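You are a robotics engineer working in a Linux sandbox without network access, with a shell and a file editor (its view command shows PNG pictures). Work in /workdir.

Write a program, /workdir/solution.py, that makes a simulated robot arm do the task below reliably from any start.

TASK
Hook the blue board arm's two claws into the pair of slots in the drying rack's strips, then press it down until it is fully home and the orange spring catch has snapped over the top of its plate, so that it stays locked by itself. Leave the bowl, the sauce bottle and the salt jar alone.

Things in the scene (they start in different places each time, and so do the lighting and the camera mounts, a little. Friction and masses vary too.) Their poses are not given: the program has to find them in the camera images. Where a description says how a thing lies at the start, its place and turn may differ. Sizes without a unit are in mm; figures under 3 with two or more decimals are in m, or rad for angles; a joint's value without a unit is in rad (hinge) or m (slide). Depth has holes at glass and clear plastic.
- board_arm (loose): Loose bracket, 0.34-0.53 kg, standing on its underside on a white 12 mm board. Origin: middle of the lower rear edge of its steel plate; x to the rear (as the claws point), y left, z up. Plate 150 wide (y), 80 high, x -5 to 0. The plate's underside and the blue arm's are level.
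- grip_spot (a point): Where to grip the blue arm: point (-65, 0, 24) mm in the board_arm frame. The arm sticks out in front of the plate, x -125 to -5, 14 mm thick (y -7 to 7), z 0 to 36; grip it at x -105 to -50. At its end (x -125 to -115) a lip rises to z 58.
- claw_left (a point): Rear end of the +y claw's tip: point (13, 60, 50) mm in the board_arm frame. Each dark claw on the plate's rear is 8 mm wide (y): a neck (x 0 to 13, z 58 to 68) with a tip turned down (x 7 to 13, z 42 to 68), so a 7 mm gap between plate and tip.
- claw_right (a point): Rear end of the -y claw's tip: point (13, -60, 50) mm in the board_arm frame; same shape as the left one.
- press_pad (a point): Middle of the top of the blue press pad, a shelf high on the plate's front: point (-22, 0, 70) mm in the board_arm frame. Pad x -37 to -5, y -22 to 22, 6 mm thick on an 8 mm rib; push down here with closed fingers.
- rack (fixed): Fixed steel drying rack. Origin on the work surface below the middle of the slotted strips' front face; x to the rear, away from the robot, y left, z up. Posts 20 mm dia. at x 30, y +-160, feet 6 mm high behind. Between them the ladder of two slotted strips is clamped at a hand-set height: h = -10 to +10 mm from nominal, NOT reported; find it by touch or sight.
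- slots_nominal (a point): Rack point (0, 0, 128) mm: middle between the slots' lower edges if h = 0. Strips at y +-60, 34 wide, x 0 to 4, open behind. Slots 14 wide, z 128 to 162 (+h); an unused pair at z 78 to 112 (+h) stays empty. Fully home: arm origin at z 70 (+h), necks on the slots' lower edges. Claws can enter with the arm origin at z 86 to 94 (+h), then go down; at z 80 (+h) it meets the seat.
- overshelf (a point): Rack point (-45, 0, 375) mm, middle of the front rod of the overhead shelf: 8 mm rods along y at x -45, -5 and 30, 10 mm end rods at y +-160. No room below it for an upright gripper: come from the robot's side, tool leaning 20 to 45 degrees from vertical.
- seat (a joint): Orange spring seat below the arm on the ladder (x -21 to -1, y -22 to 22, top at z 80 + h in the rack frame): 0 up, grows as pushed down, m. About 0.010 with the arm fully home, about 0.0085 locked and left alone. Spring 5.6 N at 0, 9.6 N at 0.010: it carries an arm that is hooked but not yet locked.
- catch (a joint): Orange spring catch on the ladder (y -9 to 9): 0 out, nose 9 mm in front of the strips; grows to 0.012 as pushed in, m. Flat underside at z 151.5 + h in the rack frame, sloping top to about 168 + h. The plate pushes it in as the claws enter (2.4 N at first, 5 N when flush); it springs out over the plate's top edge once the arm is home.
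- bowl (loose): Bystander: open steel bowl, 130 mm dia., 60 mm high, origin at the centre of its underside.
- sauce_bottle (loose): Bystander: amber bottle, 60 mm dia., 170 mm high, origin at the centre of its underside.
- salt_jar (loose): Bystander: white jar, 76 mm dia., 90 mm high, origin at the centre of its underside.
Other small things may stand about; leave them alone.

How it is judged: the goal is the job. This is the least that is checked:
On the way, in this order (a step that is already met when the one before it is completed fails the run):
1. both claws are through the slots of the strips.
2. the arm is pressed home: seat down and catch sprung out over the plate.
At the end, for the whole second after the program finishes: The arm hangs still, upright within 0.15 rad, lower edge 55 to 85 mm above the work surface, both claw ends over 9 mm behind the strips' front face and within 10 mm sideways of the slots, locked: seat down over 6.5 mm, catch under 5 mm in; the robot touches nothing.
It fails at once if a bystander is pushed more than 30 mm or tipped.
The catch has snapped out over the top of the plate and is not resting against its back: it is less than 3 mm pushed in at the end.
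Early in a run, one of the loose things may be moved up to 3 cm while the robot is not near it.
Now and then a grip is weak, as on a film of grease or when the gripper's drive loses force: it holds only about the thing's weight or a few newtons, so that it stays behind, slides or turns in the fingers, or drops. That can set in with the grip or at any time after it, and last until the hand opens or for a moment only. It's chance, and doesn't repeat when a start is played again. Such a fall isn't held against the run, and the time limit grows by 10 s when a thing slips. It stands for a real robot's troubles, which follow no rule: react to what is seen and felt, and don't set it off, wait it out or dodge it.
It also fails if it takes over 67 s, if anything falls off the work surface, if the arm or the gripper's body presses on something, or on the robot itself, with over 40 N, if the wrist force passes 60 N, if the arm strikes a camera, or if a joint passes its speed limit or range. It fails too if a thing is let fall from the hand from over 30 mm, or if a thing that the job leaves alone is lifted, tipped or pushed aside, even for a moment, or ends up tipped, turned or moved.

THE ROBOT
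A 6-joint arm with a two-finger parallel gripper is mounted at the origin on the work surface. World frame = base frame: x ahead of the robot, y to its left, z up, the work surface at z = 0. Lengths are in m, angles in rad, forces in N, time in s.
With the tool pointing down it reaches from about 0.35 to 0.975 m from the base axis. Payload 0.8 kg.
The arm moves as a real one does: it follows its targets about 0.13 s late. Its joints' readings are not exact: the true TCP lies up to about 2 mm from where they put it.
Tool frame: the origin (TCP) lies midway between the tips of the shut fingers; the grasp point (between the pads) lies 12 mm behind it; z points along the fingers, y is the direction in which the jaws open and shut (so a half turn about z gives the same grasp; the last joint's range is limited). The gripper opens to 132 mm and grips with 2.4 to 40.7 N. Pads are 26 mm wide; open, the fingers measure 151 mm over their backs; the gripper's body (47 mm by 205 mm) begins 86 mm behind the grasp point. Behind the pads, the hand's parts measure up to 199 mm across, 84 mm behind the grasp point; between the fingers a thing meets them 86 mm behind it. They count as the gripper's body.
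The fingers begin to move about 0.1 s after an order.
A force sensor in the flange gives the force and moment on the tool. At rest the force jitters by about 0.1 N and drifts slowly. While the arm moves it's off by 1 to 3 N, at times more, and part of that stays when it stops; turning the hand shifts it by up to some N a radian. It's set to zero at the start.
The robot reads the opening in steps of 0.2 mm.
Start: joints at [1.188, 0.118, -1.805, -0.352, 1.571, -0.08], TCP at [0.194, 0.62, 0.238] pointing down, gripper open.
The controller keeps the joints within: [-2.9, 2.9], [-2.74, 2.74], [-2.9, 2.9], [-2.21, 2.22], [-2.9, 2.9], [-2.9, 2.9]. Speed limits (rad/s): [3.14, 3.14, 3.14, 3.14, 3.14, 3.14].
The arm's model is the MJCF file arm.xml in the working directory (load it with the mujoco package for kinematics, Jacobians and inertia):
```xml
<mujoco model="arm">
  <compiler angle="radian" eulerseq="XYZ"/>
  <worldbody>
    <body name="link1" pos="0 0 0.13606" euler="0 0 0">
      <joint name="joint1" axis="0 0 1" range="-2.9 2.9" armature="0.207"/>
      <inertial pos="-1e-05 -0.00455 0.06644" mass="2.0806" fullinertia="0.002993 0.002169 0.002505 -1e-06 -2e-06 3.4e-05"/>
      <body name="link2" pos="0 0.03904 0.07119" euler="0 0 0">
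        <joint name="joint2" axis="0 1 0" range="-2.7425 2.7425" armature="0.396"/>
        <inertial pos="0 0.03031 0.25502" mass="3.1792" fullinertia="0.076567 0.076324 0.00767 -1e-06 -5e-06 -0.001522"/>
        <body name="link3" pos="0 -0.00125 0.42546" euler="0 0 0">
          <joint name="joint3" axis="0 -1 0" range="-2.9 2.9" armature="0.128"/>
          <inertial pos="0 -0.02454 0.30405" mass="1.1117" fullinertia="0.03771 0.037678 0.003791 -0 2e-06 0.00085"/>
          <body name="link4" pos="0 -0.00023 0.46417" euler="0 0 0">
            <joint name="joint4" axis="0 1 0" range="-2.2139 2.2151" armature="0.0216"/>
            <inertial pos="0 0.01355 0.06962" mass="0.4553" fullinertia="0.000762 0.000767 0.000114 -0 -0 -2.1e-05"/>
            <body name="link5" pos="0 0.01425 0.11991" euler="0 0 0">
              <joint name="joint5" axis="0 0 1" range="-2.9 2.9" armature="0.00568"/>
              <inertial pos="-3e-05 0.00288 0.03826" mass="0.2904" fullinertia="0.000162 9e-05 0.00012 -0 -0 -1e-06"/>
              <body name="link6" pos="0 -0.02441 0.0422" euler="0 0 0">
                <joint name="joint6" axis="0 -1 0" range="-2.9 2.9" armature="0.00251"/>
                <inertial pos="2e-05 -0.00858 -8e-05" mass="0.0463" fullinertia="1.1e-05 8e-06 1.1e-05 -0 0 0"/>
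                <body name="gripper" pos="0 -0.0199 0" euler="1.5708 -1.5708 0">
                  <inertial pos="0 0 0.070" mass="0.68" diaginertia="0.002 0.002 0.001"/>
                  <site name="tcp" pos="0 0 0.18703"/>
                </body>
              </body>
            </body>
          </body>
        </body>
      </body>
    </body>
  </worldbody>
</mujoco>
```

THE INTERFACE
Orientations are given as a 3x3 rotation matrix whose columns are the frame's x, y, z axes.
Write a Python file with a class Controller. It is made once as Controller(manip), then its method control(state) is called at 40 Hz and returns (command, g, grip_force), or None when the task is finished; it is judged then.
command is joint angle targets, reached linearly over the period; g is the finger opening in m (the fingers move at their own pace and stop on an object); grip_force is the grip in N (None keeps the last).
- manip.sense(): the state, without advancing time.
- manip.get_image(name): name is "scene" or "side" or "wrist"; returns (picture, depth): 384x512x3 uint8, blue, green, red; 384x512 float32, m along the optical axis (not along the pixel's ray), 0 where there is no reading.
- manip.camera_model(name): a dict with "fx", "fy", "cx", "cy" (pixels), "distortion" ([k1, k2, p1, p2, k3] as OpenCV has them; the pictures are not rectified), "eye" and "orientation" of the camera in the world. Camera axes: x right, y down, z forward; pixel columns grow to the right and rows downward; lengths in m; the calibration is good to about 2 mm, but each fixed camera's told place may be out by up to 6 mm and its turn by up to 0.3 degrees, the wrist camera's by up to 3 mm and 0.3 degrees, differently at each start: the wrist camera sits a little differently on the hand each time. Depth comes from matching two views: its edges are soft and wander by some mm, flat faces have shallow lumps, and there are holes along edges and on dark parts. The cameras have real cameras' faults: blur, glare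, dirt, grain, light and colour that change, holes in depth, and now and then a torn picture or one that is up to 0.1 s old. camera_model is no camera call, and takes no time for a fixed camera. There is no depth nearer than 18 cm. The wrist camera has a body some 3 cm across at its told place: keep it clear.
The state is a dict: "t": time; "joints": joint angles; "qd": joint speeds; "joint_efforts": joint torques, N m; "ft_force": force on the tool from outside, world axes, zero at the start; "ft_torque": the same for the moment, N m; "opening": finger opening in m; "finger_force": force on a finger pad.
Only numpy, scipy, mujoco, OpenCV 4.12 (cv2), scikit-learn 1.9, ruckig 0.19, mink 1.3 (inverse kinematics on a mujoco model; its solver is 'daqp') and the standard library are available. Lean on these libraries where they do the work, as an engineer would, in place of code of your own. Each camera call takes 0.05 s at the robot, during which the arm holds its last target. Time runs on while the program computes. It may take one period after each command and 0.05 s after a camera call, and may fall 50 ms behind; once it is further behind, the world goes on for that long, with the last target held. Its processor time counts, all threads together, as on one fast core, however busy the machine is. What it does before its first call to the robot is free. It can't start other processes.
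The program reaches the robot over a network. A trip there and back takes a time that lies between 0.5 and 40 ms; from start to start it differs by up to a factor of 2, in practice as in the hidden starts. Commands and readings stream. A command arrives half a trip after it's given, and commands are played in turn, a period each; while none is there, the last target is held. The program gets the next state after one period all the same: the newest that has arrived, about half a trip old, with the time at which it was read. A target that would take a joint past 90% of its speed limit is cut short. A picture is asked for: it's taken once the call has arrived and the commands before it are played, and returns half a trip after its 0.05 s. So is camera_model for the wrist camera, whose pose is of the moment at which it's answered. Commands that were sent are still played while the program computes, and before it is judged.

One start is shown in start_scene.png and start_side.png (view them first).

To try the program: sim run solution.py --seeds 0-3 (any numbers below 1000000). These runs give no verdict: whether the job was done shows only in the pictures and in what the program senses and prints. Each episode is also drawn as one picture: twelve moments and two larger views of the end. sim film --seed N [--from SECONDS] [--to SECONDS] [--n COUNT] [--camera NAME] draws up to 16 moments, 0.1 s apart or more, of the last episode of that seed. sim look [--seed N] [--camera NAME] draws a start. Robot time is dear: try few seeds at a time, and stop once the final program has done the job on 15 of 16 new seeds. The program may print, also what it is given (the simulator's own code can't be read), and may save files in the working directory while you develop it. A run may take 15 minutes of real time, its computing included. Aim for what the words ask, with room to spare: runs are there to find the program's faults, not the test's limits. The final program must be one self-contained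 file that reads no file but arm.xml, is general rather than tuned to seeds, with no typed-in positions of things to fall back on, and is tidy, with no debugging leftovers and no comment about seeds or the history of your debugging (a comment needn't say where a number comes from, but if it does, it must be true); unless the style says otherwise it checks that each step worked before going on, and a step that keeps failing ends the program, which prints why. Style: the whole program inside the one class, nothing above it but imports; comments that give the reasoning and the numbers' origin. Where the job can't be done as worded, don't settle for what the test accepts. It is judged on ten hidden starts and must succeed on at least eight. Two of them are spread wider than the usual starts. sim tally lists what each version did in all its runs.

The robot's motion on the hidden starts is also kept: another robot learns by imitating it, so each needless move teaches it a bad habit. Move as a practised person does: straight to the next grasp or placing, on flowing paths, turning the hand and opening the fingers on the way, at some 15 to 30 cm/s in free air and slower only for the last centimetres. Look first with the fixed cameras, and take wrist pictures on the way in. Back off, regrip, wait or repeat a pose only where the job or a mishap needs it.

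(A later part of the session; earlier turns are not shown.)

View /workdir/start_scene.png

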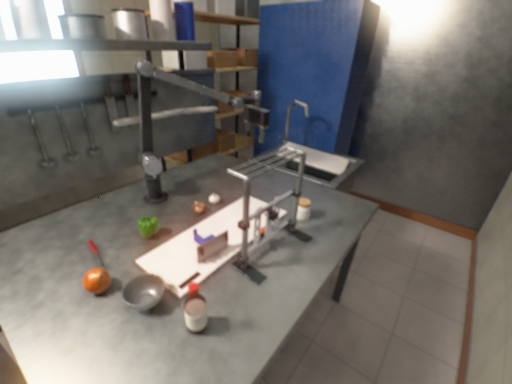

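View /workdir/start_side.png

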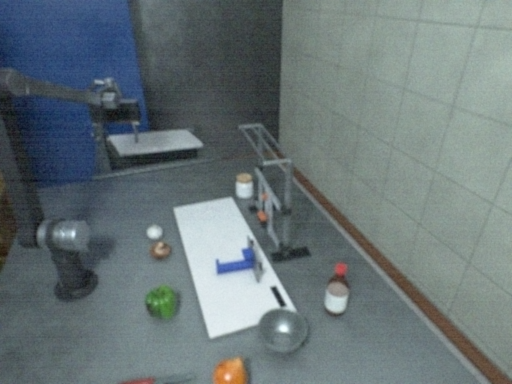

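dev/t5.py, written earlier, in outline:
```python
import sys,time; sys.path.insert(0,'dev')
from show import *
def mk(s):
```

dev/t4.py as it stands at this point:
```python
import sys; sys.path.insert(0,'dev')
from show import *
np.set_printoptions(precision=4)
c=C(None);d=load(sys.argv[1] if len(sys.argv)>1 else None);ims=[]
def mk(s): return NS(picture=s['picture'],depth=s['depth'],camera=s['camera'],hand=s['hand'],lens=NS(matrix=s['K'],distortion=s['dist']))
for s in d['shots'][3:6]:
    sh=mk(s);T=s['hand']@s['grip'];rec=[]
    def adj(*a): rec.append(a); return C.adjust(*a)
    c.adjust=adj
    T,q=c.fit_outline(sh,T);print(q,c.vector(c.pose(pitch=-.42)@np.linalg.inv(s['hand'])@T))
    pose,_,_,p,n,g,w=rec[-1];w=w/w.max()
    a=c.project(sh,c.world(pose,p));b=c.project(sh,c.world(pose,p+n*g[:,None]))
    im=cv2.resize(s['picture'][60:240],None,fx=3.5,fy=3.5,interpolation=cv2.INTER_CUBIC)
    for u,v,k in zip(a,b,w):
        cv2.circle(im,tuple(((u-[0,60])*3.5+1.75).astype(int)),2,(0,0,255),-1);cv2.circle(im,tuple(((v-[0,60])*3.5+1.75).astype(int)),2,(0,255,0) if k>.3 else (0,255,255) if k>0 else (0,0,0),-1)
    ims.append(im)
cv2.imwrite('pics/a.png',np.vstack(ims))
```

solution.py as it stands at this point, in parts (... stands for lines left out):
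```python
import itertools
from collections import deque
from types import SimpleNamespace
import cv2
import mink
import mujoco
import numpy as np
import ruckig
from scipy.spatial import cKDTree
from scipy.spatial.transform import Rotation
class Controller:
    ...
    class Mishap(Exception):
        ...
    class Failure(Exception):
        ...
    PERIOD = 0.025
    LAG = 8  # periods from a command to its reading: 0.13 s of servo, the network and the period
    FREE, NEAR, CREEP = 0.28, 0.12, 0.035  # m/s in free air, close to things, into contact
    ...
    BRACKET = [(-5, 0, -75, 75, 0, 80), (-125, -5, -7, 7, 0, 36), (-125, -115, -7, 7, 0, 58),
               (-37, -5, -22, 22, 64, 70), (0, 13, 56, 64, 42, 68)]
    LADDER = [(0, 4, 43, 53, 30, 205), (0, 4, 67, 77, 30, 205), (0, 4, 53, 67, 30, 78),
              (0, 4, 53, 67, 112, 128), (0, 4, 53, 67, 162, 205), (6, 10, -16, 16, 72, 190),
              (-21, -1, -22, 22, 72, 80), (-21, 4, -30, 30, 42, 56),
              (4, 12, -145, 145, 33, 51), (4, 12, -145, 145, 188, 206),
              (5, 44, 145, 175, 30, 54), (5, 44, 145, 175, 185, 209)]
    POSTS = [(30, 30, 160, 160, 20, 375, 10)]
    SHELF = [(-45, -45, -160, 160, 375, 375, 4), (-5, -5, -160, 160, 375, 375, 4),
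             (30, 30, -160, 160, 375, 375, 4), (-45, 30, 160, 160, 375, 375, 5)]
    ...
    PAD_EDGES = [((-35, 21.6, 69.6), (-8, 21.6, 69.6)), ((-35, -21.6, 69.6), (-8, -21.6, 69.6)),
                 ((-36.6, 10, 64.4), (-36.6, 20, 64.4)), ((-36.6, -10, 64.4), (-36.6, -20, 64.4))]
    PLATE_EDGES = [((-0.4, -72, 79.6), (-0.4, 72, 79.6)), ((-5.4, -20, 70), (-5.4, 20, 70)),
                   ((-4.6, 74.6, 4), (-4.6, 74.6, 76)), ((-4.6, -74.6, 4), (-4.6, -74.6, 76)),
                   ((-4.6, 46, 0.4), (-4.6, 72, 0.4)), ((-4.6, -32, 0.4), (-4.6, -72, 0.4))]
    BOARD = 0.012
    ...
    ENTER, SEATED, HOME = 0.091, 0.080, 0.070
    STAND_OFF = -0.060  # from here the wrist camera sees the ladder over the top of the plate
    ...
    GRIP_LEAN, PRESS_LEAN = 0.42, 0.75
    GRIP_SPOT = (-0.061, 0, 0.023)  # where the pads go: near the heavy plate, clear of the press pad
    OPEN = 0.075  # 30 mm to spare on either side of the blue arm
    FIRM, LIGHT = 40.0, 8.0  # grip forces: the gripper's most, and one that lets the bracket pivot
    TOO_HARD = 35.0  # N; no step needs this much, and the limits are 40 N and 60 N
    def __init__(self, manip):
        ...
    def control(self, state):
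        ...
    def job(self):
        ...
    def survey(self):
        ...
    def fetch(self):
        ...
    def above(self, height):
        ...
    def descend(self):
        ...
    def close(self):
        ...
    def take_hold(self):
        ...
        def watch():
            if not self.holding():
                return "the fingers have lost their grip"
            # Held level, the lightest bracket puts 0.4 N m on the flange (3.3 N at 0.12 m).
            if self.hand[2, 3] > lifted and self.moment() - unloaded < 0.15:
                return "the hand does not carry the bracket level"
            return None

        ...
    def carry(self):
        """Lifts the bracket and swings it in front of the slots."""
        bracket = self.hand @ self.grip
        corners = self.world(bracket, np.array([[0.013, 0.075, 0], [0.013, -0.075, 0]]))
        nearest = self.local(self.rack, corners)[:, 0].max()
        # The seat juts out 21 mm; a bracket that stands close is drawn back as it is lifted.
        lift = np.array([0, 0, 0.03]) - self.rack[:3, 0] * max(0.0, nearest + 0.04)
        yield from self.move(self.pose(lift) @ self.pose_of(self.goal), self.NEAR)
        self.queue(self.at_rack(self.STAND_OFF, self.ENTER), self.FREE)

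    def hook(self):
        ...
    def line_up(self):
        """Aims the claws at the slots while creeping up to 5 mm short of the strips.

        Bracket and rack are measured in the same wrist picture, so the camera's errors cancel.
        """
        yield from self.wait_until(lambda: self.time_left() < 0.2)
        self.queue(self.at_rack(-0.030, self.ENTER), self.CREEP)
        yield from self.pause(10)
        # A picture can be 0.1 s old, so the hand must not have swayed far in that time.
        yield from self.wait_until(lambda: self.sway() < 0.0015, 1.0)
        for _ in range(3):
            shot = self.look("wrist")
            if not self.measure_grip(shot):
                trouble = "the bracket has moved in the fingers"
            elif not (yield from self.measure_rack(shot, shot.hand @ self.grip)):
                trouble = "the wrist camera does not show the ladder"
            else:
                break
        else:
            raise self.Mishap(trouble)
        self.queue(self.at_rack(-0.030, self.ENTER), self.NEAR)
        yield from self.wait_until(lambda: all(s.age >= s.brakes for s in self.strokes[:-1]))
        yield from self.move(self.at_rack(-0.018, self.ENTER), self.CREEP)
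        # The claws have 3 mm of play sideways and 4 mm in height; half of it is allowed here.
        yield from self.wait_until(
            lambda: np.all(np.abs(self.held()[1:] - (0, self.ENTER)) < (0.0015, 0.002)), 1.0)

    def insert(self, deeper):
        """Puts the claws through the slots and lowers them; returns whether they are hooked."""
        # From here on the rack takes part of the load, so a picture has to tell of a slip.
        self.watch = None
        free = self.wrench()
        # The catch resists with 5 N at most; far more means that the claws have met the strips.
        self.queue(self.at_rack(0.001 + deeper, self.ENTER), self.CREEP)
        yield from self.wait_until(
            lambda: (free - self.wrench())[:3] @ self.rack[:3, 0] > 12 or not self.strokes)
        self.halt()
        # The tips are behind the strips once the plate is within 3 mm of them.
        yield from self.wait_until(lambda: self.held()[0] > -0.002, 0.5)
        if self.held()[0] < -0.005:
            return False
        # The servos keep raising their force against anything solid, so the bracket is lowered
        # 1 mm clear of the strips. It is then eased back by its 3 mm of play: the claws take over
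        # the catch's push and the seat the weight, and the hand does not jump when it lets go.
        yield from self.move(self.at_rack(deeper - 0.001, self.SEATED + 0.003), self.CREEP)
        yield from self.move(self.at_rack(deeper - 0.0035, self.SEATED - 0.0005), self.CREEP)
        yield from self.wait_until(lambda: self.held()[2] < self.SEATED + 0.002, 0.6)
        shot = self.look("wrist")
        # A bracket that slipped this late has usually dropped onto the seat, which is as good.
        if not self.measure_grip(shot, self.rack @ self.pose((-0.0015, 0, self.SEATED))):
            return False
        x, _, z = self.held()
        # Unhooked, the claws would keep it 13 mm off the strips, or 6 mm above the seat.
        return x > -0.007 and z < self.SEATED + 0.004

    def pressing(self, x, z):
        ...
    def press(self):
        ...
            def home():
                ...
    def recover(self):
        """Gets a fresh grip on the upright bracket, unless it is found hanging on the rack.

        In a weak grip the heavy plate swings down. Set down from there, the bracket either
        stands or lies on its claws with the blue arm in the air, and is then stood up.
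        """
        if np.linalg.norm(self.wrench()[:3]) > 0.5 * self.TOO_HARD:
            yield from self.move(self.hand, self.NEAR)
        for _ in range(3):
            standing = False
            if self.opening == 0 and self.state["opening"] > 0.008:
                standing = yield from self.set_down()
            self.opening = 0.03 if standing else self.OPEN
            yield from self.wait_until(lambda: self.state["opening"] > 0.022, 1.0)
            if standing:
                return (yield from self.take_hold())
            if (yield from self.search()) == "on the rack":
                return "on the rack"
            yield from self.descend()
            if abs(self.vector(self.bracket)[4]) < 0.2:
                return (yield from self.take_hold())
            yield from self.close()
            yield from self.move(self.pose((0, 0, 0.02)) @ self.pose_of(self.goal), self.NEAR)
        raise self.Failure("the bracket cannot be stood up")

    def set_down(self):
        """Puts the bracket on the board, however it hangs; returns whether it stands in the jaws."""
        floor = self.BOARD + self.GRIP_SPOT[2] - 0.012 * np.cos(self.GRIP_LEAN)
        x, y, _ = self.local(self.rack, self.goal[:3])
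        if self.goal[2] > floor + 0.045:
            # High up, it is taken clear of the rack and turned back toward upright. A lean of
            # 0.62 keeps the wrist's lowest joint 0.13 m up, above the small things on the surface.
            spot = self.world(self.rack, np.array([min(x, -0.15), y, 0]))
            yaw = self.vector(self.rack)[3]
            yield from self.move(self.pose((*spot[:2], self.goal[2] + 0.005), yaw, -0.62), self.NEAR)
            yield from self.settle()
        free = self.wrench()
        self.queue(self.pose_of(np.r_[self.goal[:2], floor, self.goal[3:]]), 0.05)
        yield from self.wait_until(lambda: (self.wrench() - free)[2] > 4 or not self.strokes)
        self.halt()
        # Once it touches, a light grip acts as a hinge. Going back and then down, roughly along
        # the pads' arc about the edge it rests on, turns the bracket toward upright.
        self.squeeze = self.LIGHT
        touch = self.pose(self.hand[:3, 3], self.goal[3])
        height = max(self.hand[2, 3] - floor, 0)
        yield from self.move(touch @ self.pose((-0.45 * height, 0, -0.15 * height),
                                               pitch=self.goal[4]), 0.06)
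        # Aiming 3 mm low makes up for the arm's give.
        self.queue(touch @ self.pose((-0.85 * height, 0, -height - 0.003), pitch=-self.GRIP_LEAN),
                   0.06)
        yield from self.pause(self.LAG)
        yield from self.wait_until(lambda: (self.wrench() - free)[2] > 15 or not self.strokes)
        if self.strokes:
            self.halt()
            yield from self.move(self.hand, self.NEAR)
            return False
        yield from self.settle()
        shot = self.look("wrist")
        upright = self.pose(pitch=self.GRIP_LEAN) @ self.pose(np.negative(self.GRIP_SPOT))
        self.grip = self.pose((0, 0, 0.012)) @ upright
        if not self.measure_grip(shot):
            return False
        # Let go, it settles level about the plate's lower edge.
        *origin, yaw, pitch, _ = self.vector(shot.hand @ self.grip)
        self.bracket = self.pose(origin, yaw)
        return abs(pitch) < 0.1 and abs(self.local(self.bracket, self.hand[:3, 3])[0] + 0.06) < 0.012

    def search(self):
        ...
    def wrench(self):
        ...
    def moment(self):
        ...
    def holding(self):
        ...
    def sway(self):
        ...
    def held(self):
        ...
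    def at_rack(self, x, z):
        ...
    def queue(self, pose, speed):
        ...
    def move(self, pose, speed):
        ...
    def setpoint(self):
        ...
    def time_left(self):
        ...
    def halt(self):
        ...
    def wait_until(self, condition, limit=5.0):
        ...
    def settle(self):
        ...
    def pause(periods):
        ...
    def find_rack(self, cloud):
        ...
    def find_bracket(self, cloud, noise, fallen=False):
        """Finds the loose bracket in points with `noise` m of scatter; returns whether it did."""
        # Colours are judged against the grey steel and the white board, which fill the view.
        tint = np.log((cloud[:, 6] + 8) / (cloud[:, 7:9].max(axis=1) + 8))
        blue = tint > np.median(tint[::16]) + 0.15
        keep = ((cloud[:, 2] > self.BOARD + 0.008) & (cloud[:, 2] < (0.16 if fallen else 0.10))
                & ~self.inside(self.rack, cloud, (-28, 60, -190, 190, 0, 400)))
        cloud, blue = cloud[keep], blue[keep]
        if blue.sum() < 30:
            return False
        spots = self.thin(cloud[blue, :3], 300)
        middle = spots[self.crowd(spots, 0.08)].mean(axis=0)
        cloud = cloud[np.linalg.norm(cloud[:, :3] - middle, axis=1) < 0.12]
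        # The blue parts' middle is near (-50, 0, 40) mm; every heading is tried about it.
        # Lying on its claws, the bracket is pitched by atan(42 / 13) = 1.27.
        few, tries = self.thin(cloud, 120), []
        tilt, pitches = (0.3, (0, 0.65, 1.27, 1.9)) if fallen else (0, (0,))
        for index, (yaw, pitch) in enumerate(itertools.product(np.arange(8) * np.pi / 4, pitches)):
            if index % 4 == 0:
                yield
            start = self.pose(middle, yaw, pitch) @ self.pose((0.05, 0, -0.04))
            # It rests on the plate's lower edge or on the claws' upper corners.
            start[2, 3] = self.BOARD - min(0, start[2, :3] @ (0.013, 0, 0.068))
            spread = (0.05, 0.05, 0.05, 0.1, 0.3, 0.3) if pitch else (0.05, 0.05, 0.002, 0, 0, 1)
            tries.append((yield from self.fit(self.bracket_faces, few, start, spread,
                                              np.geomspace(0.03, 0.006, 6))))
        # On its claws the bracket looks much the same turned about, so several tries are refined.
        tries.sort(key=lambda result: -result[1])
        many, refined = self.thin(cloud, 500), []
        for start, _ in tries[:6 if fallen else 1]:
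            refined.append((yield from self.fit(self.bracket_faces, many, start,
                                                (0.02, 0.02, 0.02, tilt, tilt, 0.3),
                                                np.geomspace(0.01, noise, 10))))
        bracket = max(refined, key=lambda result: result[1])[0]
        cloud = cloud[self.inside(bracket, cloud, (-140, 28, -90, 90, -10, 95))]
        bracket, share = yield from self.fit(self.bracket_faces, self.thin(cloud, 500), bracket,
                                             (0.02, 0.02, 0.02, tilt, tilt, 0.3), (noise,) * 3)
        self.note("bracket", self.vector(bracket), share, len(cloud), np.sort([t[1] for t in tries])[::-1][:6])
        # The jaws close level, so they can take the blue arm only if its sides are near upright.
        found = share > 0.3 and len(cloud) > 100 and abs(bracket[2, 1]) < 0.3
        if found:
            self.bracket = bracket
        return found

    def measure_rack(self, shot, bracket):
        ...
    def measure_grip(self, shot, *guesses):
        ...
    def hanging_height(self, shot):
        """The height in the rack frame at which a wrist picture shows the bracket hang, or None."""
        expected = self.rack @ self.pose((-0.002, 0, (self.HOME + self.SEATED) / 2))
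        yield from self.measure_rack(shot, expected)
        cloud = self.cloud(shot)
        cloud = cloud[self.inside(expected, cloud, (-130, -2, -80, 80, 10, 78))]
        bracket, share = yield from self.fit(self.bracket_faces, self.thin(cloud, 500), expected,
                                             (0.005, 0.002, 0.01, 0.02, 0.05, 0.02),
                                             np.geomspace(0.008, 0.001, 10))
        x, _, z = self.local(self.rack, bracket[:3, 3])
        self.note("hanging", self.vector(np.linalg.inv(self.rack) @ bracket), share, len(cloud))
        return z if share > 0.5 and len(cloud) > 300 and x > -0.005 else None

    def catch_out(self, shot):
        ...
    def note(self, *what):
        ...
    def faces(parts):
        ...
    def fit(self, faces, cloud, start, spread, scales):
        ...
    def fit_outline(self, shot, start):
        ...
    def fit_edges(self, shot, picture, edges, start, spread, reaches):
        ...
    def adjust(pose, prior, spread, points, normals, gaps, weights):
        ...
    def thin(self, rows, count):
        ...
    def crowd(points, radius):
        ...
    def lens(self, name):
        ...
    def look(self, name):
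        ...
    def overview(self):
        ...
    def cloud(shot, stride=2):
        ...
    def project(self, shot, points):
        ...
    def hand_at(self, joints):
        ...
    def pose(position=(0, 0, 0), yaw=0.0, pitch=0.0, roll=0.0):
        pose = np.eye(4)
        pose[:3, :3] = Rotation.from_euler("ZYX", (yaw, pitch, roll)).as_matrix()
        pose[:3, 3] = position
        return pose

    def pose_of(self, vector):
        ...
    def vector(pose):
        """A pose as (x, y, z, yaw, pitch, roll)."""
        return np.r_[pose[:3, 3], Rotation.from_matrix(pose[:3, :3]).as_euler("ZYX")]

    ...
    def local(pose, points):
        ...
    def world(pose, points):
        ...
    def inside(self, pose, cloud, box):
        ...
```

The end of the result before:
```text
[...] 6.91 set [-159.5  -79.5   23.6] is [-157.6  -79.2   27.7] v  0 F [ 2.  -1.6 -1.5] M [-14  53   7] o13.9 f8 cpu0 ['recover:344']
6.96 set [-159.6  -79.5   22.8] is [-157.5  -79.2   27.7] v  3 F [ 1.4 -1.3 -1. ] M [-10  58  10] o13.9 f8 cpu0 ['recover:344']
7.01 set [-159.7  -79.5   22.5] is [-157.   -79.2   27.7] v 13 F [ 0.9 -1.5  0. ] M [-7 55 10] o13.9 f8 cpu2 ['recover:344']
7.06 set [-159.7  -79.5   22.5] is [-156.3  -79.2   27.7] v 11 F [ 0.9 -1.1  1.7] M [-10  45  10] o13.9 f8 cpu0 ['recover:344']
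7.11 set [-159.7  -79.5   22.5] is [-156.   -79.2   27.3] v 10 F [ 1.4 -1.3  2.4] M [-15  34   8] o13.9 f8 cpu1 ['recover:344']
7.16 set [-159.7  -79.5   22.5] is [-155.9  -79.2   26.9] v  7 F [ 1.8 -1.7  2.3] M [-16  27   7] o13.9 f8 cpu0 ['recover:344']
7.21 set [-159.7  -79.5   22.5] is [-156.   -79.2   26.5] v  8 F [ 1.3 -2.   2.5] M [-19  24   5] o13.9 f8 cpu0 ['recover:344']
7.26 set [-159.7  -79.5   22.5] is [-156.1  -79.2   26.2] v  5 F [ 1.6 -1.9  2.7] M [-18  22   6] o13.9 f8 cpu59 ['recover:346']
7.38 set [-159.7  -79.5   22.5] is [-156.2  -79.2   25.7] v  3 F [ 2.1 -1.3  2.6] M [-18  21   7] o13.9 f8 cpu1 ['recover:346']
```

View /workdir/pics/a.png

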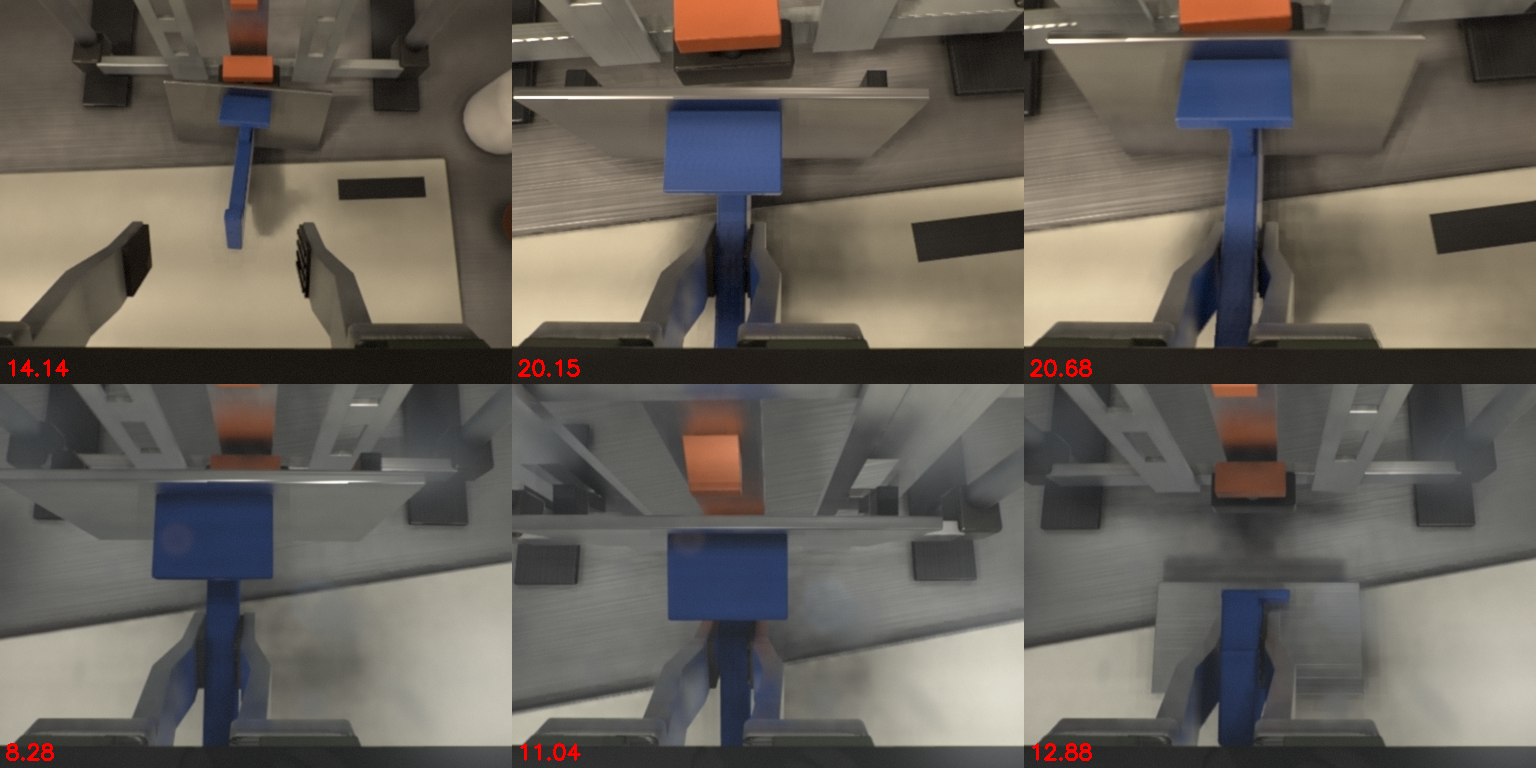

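```bash
cd /workdir; python - <<'E'
s=open('solution.py').read()
def rep(a,b):
    global s
    assert s.count(a)==1,a
    s=s.replace(a,b)
def between(a,b,new):
    global s
    i=s.index(a);j=s.index(b,i);s=s[:i]+new+s[j:]
between("        # The servos keep raising","        shot = self.look",'''        # The servos keep raising their force against anything solid, so on the way down the plate
        # is eased off the strips by its 3 mm of play, and the stroke ends just above the seat.
        yield from self.move(self.at_rack(deeper - 0.003, self.SEATED + 0.0005), self.CREEP)
        yield from self.wait_until(lambda: self.held()[2] < self.SEATED + 0.0035, 0.6)
''')
rep("z < self.SEATED + 0.004","z < self.SEATED + 0.0045")
rep("""            if standing:
                return""","""            if standing:
                yield from self.move(self.above(0), self.NEAR)
                yield from self.settle()
                return""")
rep("""            if abs(self.vector(self.bracket)[4]) < 0.2:
""","""            # Tilted this little, as over the board's edge, it comes level with the hand leaning
            # within the 45 degrees that the rack allows.
            if -0.25 < self.vector(self.bracket)[4] < 0.6:
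""")
rep("""            yield from self.move(self.pose((0, 0, 0.02)) @ self.pose_of(self.goal), self.NEAR)
""","""            lift = max(0.02, 0.08 - self.goal[2])
            yield from self.move(self.pose((0, 0, lift)) @ self.pose_of(self.goal), self.NEAR)
""")
rep("""            # Held level, the lightest bracket puts 0.4 N m on the flange (3.3 N at 0.12 m).
            if self.hand[2, 3] > lifted and self.moment() - unloaded < 0.15:
""","""            # With the hand leaning, the lightest bracket puts 0.4 N m on the flange (3.3 N at 0.12 m).
            aloft = self.hand[2, 3] > lifted and self.vector(self.hand)[4] < -0.3
            if aloft and self.moment() - unloaded < 0.15:
""")
rep("""        corners = self.world(bracket, np.array([[0.013, 0.075, 0], [0.013, -0.075, 0]]))
        nearest = self.local(self.rack, corners)[:, 0].max()
""","""        corners = np.array([(0.013, y, z) for y in (-0.075, 0.075) for z in (0, 0.08)])
        nearest = self.local(self.rack, self.world(bracket, corners))[:, 0].max()
""")
rep("""        # Aiming 3 mm low makes up for the arm's give.
        self.queue(touch @ self.pose((-0.85 * height, 0, -height - 0.003), pitch=-self.GRIP_LEAN),
                   0.06)""","""        self.queue(touch @ self.pose((-0.85 * height, 0, -height), pitch=-self.GRIP_LEAN), 0.06)""")
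rep("""        self.bracket = self.pose(origin, yaw)
        return abs(pitch) < 0.1 and abs(self.local(self.bracket, self.hand[:3, 3])[0] + 0.06) < 0.012
""","""        self.bracket = self.pose((*origin[:2], self.BOARD), yaw)
        return abs(pitch) < 0.15 and abs(origin[2] - self.BOARD) < 0.006
""")
rep("*origin, yaw, pitch, _ =","x, y, z, yaw, pitch, _ =")
rep("self.pose((*origin[:2], self.BOARD), yaw)","self.pose((x, y, self.BOARD), yaw)")
rep("abs(origin[2] - self.BOARD)","abs(z - self.BOARD)")
open('solution.py','w').write(s)
E
python dev/mk.py dev/inj1.py
r(){ echo "== $2"; echo $2 > dev/inj.json; sim run dev/run.py --seeds $1 | grep -v -e coarse -e ' rack \[' -e nose -e drawn -e printed -e 'hanging.* [0-9]\{1,2\}$'; }
r 17 '{"when":"x>-0.05 and z>0.08","dur":0.5,"f":4,"g":0.025}'
r 19 '{"when":"z>0.05","dur":0.5,"f":4,"g":0.02}'
r 20 '{"when":"x>-0.028 and z>0.08","dur":0.6,"f":4,"g":0.016}'
```

```text
== {"when":"x>-0.05 and z>0.08","dur":0.5,"f":4,"g":0.025}
seed 17: ran (27.69 s, 0.11 s of it while the program computed)
  peaks (forces smoothed over 0.04 s; joint_speed as a share of its limit): {'wrist_N': 13.89, 'joint_speed': 0.31}
    0.46 bracket [ 0.5949 -0.1953  0.0115 -0.0203 -0.     -0.    ] 0.6148 1216 [0.6552 0.6548 0.6428 0.325  0.3228 0.2615]
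    4.39 bracket [ 0.5988 -0.2095  0.0144 -0.0188 -0.     -0.    ] 0.6651 2157 [0.9493 0.9493 0.8919 0.464  0.4158 0.4152]
    5.97 grip [ 0.054   0.0009 -0.0097 -0.0057 -0.0021 -0.0035] 0.9549 [-0.1042 -0.078   0.0167]
    6.2 s: the fingers have lost their grip.
    6.99 grip [ 0.054   0.0011 -0.0096 -0.0034 -0.0022 -0.0037] 0.9624 [-0.1039 -0.0767  0.0167]
    7.99 grip [ 0.0562  0.0009 -0.0087 -0.0057 -0.0025 -0.006 ] 0.9774 [-0.1039 -0.0764  0.0164]
    9.65 grip [ 0.0557  0.001  -0.0081 -0.0055  0.0038 -0.0011] 0.9173 [-0.0498 -0.0003  0.0949]
    9.76 WEAK
    9.9 s: the fingers have lost their grip.
    13.46 grip [ 0.0627 -0.0051 -0.01   -0.0007  0.0035 -0.0003] 0.1128 [-0.1341 -0.0057  0.0157]
    15.82 bracket [ 0.6626 -0.1269  0.0025 -0.0688  0.2766 -0.0063] 0.6412 1830 [0.9281 0.8732 0.8667 0.7291 0.7176 0.695 ]
    18.27 grip [ 0.0561  0.0013 -0.012  -0.0054  0.0016  0.0033] 0.9699 [-0.0432  0.0081  0.0017]
    19.73 grip [ 0.0558  0.0013 -0.012  -0.0044  0.008   0.0032] 0.9323 [-0.0595 -0.0043  0.0865]
    22.03 grip [ 0.0559  0.0013 -0.0119 -0.0021  0.0021 -0.0009] 0.9774 [ 0.0001 -0.001   0.0833]
    26.37 hanging [-0.0001 -0.0012  0.0715  0.0013 -0.0508 -0.0034] 0.7437 1705
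    26.4 s: hooked and locked.
    key 278401 end 26.3667 mount [ 0.0744 -0.0155  0.1663 -1.5711 -0.0005  2.8767]
1 run
== {"when":"z>0.05","dur":0.5,"f":4,"g":0.02}
seed 19: ran (41.49 s, 0.15 s of it while the program computed)
  peaks (forces smoothed over 0.04 s; joint_speed as a share of its limit): {'wrist_N': 6.72, 'joint_speed': 0.4}
    0.38 bracket [ 0.5663  0.1677  0.0099 -0.2855 -0.      0.    ] 0.4285 499 [0.447  0.4368 0.2869 0.2577 0.2317 0.2219]
    3.08 bracket [ 0.5699  0.1683  0.0117 -0.2931 -0.      0.    ] 0.6454 2208 [0.927  0.9266 0.8658 0.3705 0.3661 0.3574]
    4.43 grip [ 0.0551  0.0021 -0.0113 -0.0028 -0.0046  0.0005] 0.9474 [-0.1413  0.0853  0.0077]
    5.43 WEAK
    5.6 s: the hand does not carry the bracket level.
    9.68 grip [ 0.0551  0.0018 -0.0122  0.0008 -0.0023 -0.0004] 0.218 [-0.0987  0.0089  0.0044]
    11.72 hanging [-0.0011  0.0069  0.0979 -0.0439 -0.0291 -0.0157] 0.5915 432
    16.3 s: the bracket is not seen on the rack.
    17.92 hanging [-0.0013  0.0071  0.0977 -0.0368 -0.0262 -0.0146] 0.6402 461
    22.2 s: the bracket is not seen on the rack.
    23.88 hanging [-0.002   0.0075  0.0976 -0.0246 -0.0247 -0.0244] 0.6256 458
    28.2 s: the bracket is not seen on the rack.
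    29.82 hanging [-0.0013  0.0072  0.0971 -0.0299 -0.0207 -0.0156] 0.5594 466
    34.1 s: the bracket is not seen on the rack.
    35.77 hanging [-0.      0.0073  0.0978 -0.0311 -0.026  -0.0111] 0.6082 454
    40.1 s: the bracket is not seen on the rack.
    Giving up: six tries have all gone wrong.
    key 267767 end 40.075 mount [ 0.0744 -0.0155  0.1663 -1.5711 -0.0005  2.8767]
1 run
== {"when":"x>-0.028 and z>0.08","dur":0.6,"f":4,"g":0.016}
seed 20: ran (26.94 s, 0.13 s of it while the program computed)
  peaks (forces smoothed over 0.04 s; joint_speed as a share of its limit): {'wrist_N': 15.02, 'joint_speed': 0.29}
    0.51 bracket [ 0.5258 -0.0806  0.0065 -0.2261  0.     -0.    ] 0.5911 1135 [0.6267 0.6258 0.5935 0.2452 0.2013 0.1991]
    3.95 bracket [ 0.5248 -0.1026  0.0134 -0.2337  0.      0.    ] 0.6964 1991 [0.9369 0.9367 0.8117 0.4597 0.4575 0.434 ]
    5.60 grip [ 0.0553  0.0012 -0.0104  0.0019  0.006   0.0017] 0.9774 [-0.1959 -0.1446  0.0235]
    7.72 grip [ 0.0553  0.0012 -0.0105  0.0019  0.004   0.0033] 0.9699 [-0.0449 -0.0026  0.0904]
    8.34 WEAK
    8.6 s: the hand does not carry the bracket level.
    12.54 grip [ 0.0585 -0.0054 -0.0087  0.0072 -0.0812 -0.0014] 0.3233 [-0.0988 -0.0074  0.0336]
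    14.62 hanging [-0.001  -0.0011  0.0673 -0.0117 -0.0406 -0.0015] 0.0354 807
    14.97 bracket [ 0.6342  0.0948  0.013   0.0354 -0.0009  0.0024] 0.6648 1847 [0.9615 0.9614 0.9605 0.9437 0.8288 0.7955]
    17.20 grip [ 0.0554  0.0011 -0.0123 -0.0037  0.0048  0.0067] 0.9248 [-0.0823  0.0499  0.0211]
    19.17 grip [ 0.0553  0.0011 -0.0123 -0.002   0.0084  0.008 ] 0.9624 [-0.0355 -0.0023  0.0909]
    21.21 grip [ 0.0554  0.001  -0.0123 -0.002   0.0046  0.008 ] 0.9398 [-0.0004  0.0011  0.0829]
    25.60 hanging [-0.0003  0.0003  0.0718  0.0002 -0.0505  0.0036] 0.723 1776
    25.6 s: hooked and locked.
    key 266743 end 25.6 mount [ 0.0744 -0.0155  0.1662 -1.5711 -0.0006  2.8764]
1 run
```

```bash
cd /workdir; python - <<'E'
s=open('solution.py').read()
def rep(a,b):
    global s
    assert s.count(a)==1,a
    s=s.replace(a,b)
rep("""        x, _, z = self.local(self.rack, bracket[:3, 3])
        self.note("hanging", self.vector(np.linalg.inv(self.rack) @ bracket), share, len(cloud))
        return z if share > 0.5 and len(cloud) > 300 and x > -0.005 else None
""","""        x, y, z = self.local(self.rack, bracket[:3, 3])
        hooked = x > -0.006 and abs(y) < 0.005 and self.HOME - 0.003 < z < self.SEATED + 0.005
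        # The blue arm of a fallen bracket can reach up here too, but not the pad's wide top.
        pad = self.inside(bracket, cloud, (-37, -8, -22, 22, 67, 73))
        pad &= ~self.inside(bracket, cloud, (-37, -8, -10, 10, 67, 73))
        self.note("hanging", self.vector(np.linalg.inv(self.rack) @ bracket), share, pad.sum(), len(cloud))
        return z if hooked and share > 0.5 and pad.sum() > 40 else None
""")
rep("""            yield from self.settle()
        free = self.wrench()
""","""            yield from self.settle()
        if self.state["opening"] < 0.008:
            return False  # it has dropped out meanwhile
        free = self.wrench()
""")
open('solution.py','w').write(s)
E
cat > dev/t6.py <<'E'
from t5 import *
c.note=lambda *a:print('   ',*a)
for k in (267767,266743,278401):
    d=load(k);ws=[s for s in d['shots'] if s['n']=='wrist' and s['hand'][2,3]>.15 and s['t']>6]
    for s in ws[:1]+ws[-1:]:
        c.rack=s['rack'];print(k,s['t'],run(c.hanging_height(mk(s))))
        if s is ws[0]: print(run(c.find_bracket(c.cloud(mk(s)),.001,True)))
d=load(267767);sheet(d,'pics/a.png',[4,5,6])
E
python dev/t6.py
```

View /workdir/pics/a.png

```text
    rack [ 0.6963  0.0576  0.0057 -0.1789 -0.     -0.    ] 0.6286693405418524 4157
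    hanging [-0.0012  0.007   0.098  -0.0434 -0.0291 -0.0157] 0.5915355718951057 0 432
267767 11.4167 None
    bracket [ 0.5934  0.0875  0.0117 -0.4448  1.5437 -0.239 ] 0.6615131 566 [0.9184 0.9128 0.8163 0.8111 0.7184 0.5917]
True
    rack [ 0.6962  0.0582  0.0055 -0.1785 -0.      0.    ] 0.6166373291851711 8051
    hanging [-0.0014 -0.0005  0.0751  0.0003 -0.0005 -0.    ] 0.48243931654288286 0 8
267767 39.7667 None
    rack [ 0.7169  0.0457 -0.0074  0.0103  0.     -0.    ] 0.6290641367037134 2893
    hanging [ 0.0001 -0.0015  0.068  -0.0074 -0.0499 -0.0001] 0.027271599600136705 0 807
266743 14.2833 None
    bracket [ 0.6342  0.0948  0.013   0.035  -0.0005  0.0003] 0.68651366 1847 [0.9422 0.942  0.9397 0.9287 0.7978 0.6273]
True
    rack [ 0.7165  0.046  -0.0068  0.0094  0.     -0.    ] 0.6665308915586717 7699
    hanging [-0.0004 -0.      0.0718 -0.     -0.0491  0.0027] 0.7401338727814732 226 1776
266743 25.2583 0.07175622841079386
    rack [ 0.7053 -0.1367  0.0009 -0.057   0.     -0.    ] 0.5590611366740762 2175
    hanging [-0.0026 -0.0003  0.0721  0.0025 -0.     -0.001 ] 0.5154527311733051 0 1
278401 15.1667 None
    bracket [ 0.6626 -0.1268  0.0024 -0.0691  0.2763 -0.0009] 0.63003916 1831 [0.9454 0.8706 0.8414 0.7162 0.6938 0.4984]
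True
    rack [ 0.704  -0.1359  0.0016 -0.0574 -0.     -0.    ] 0.6505283282375404 7633
    hanging [-0.0001 -0.001   0.0717  0.0025 -0.0525 -0.0005] 0.7446309209670069 252 1705
278401 26.0417 0.07168899435394271
```

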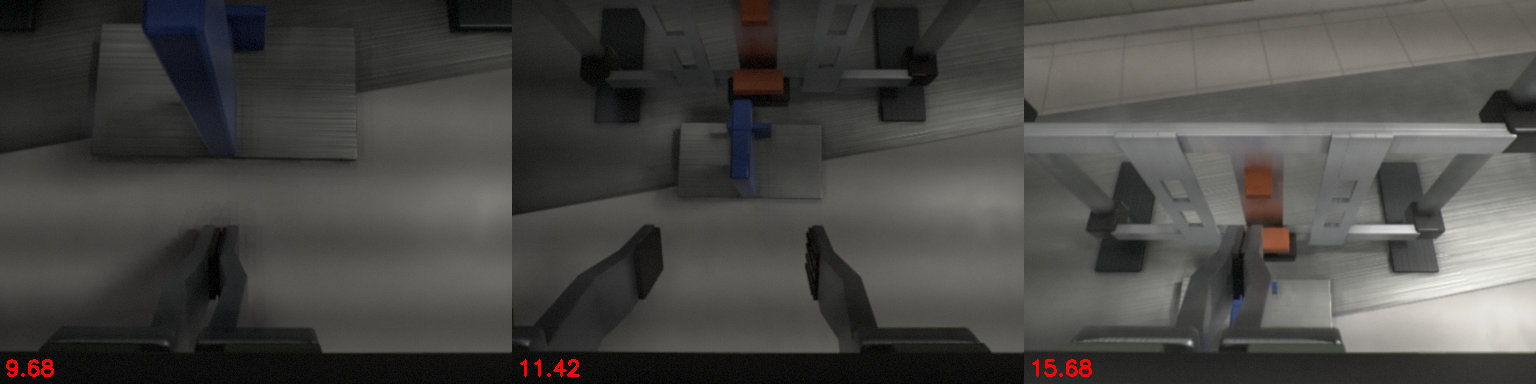

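```bash
cd /workdir; python - <<'E'
s=open('solution.py').read()
def rep(a,b):
    global s
    assert s.count(a)==1,a
    s=s.replace(a,b)
rep('Rotation.from_euler("ZYX", (yaw, pitch, roll))','Rotation.from_euler("ZXY", (yaw, roll, pitch))')
rep('''"""A pose as (x, y, z, yaw, pitch, roll)."""
        return np.r_[pose[:3, 3], Rotation.from_matrix(pose[:3, :3]).as_euler("ZYX")]''','''"""A pose as (x, y, z, yaw, pitch, roll). Pitch is applied last, so it may pass 90 degrees."""
        yaw, roll, pitch = Rotation.from_matrix(pose[:3, :3]).as_euler("ZXY")
        return np.r_[pose[:3, 3], yaw, pitch, roll]''')
rep("found = share > 0.3 and","found = share > 0.25 and")
open('solution.py','w').write(s)
E
python dev/mk.py dev/inj1.py
r(){ echo "== $2"; echo $2 > dev/inj.json; sim run dev/run.py --seeds $1 | grep -v -e coarse -e ' rack \[' -e nose -e drawn -e printed -e 'hanging.* [0-9]\{1,2\}$'; }
r 19 '{"when":"z>0.05","dur":0.5,"f":4,"g":0.02}'
r 21 '{"when":"x>-0.03 and z>0.08","dur":0.07,"f":2.4}'
r 22 '{"when":"x>-0.004","dur":99,"f":2.4}'
```

```text
== {"when":"z>0.05","dur":0.5,"f":4,"g":0.02}
seed 19: ran (29.9 s, 0.05 s of it while the program computed)
  peaks (forces smoothed over 0.04 s; joint_speed as a share of its limit): {'wrist_N': 14.23, 'joint_speed': 0.43}
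    0.40 bracket [ 0.5682  0.1686  0.0104 -0.2693 -0.     -0.    ] 0.4068 535 [0.5092 0.4983 0.4398 0.2737 0.263  0.2336]
    3.11 bracket [ 0.5701  0.1694  0.0117 -0.2911 -0.      0.    ] 0.6525 2186 [0.9287 0.9286 0.7635 0.4244 0.3973 0.3963]
    4.46 grip [ 0.0555  0.002  -0.0113 -0.0046 -0.0029  0.0004] 0.8797 [-0.1402  0.0866  0.0074]
    4.7 s: the fingers have lost their grip.
    5.51 grip [ 0.0556  0.002  -0.0114 -0.0016 -0.0066 -0.0016] 0.9248 [-0.1408  0.0886  0.0069]
    6.62 grip [ 0.0563  0.002  -0.0111 -0.0014 -0.0077 -0.0028] 0.9624 [-0.1407  0.0888  0.007 ]
    7.62 WEAK
    7.8 s: the hand does not carry the bracket level.
    10.38 hanging [-0.0015  0.0075  0.0983 -0.0129 -0.032  -0.0164] 0.4835 0 425
    10.70 bracket [ 0.5918  0.0812  0.0116 -0.0252  1.545  -0.0174] 0.6355 528 [0.929  0.783  0.7396 0.6797 0.6559 0.6085]
    16.88 grip [ 0.0528  0.0022 -0.0062 -0.0019 -0.0148 -0.0001] 0.9323 [-0.1367  0.0117  0.0077]
    18.08 grip [ 0.0566  0.0021 -0.0114 -0.0024 -0.0054  0.0004] 0.9173 [-0.1355  0.012   0.0075]
    18.3 s: the fingers have lost their grip.
    19.04 grip [ 0.0562  0.0023 -0.0125 -0.0026  0.0003  0.0017] 0.9699 [-0.1362  0.0124  0.0071]
    20.09 grip [ 0.0581  0.0022 -0.0096 -0.0026 -0.0069  0.0008] 0.9699 [-0.136   0.0125  0.0071]
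    21.77 grip [ 0.0579  0.0025 -0.0099 -0.0031 -0.0063  0.0037] 0.9699 [-0.05    0.0042  0.0922]
    24.36 grip [ 0.058   0.0024 -0.0096 -0.0013 -0.0097  0.006 ] 0.9474 [-0.0002  0.0024  0.0839]
    28.57 hanging [ 0.0004  0.0029  0.0717 -0.0002 -0.0558  0.0032] 0.7322 250 1837
    28.6 s: hooked and locked.
    key 267767 end 28.5667 mount [ 0.0744 -0.0155  0.1663  1.5703 -3.1411  0.2649]
1 run
== {"when":"x>-0.03 and z>0.08","dur":0.07,"f":2.4}
seed 21: ran (23.22 s, 0.11 s of it while the program computed)
  peaks (forces smoothed over 0.04 s; joint_speed as a share of its limit): {'wrist_N': 13.71, 'joint_speed': 0.31}
    0.48 bracket [ 0.538  -0.0204  0.0112 -0.1853 -0.     -0.    ] 0.4933 974 [0.499  0.4968 0.4858 0.2477 0.2347 0.1873]
    3.75 bracket [ 0.5544 -0.0423  0.0137 -0.1991 -0.     -0.    ] 0.6676 2140 [0.9628 0.9614 0.7223 0.4782 0.4773 0.4546]
    5.40 grip [ 0.0551  0.0006 -0.011   0.0044 -0.01   -0.0062] 0.9624 [-0.1487 -0.0564  0.0099]
    7.19 grip [ 0.0545  0.0011 -0.0115 -0.0011 -0.0011 -0.004 ] 0.9173 [-0.048  -0.0019  0.0896]
    7.89 WEAK
    8.0 s: the fingers have lost their grip.
    12.39 grip [ 0.0552  0.0009 -0.0128  0.0006 -0.0032  0.0023] 0.9925 [-0.0986 -0.001   0.0138]
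    13.38 grip [ 0.0567  0.0009 -0.0095 -0.0001 -0.0097  0.0007] 0.9173 [-0.0989 -0.001   0.0133]
    14.93 grip [ 0.0563  0.0012 -0.0097 -0.0034 -0.0038 -0.0009] 0.9173 [-0.0498  0.0003  0.0932]
    17.49 grip [ 0.0563  0.0004 -0.0095  0.0006 -0.0051 -0.0046] 0.8797 [0.0001 0.0019 0.0841]
    21.88 hanging [ 0.      0.0005  0.0715  0.0003 -0.0528  0.0021] 0.7445 212 1753
    21.9 s: hooked and locked.
    key 258251 end 21.8833 mount [ 0.0744 -0.0155  0.1662  1.5703 -3.1409  0.2652]
1 run
== {"when":"x>-0.004","dur":99,"f":2.4}
seed 22: ran (34.54 s, 0.2 s of it while the program computed)
  peaks (forces smoothed over 0.04 s; joint_speed as a share of its limit): {'wrist_N': 21.81, 'joint_speed': 0.44}
    0.47 bracket [ 0.5337  0.042   0.014  -0.3999  0.     -0.    ] 0.3913 1055 [0.3717 0.3471 0.1908 0.173  0.1723 0.1477]
    3.49 bracket [ 0.5387  0.0449  0.0103 -0.3678 -0.     -0.    ] 0.6792 2085 [0.952  0.9515 0.7834 0.7137 0.4674 0.4368]
    4.87 grip [ 0.0552  0.0004 -0.0123  0.0027 -0.0105 -0.0082] 0.9173 [-0.1228  0.1581  0.0046]
    6.85 grip [ 0.0529  0.0008 -0.0167 -0.0002  0.0414 -0.    ] 0.9398 [-0.054   0.001   0.0861]
    8.41 WEAK
    9.38 grip [ 0.0488  0.0016 -0.0199 -0.0026  0.0918 -0.0013] 0.3008 [-0.0058  0.002   0.0786]
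    9.38 grip [ 0.0528  0.0013 -0.0172 -0.01    0.0529 -0.0017] 0.2331 [-0.002   0.0017  0.0814]
    9.4 s: the claws are not hooked; backing out.
    11.20 grip [ 0.0456  0.0012 -0.0162 -0.0079  0.0536  0.0047] 0.391 [-0.0588  0.      0.0904]
    11.20 grip [ 0.0478 -0.0003 -0.0146  0.0117  0.0185 -0.0042] 0.3233 [-0.0522 -0.0013  0.0926]
    11.20 grip [ 0.0472  0.0018 -0.0181 -0.0072  0.051   0.0037] 0.4135 [-0.0507  0.0014  0.0896]
    11.2 s: the bracket has moved in the fingers.
    17.48 bracket [ 0.4555 -0.1229  0.0109  0.0605  1.2662 -0.0008] 0.5787 2535 [0.9237 0.914  0.862  0.8168 0.8131 0.8118]
    23.48 grip [ 0.0552  0.0005 -0.01    0.0015 -0.0078 -0.0065] 0.9925 [-0.1889 -0.0015  0.0046]
    24.61 grip [ 0.0563  0.0004 -0.0131  0.0004 -0.0026 -0.0051] 0.9925 [-0.1883 -0.0015  0.0045]
    26.24 grip [ 0.056   0.0008 -0.0132 -0.0023  0.0004  0.0007] 0.9549 [-0.0573  0.0018  0.089 ]
    28.93 grip [ 0.0561  0.0005 -0.0124  0.0026 -0.0055 -0.0033] 0.8346 [-0.0001 -0.0025  0.0844]
    33.16 hanging [-0.     -0.0021  0.0716  0.0024 -0.0511 -0.0115] 0.754 232 1901
    33.2 s: hooked and locked.
    key 261539 end 33.1583 mount [ 0.0744 -0.0155  0.1663  1.5703 -3.141   0.2649]
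1 run
```

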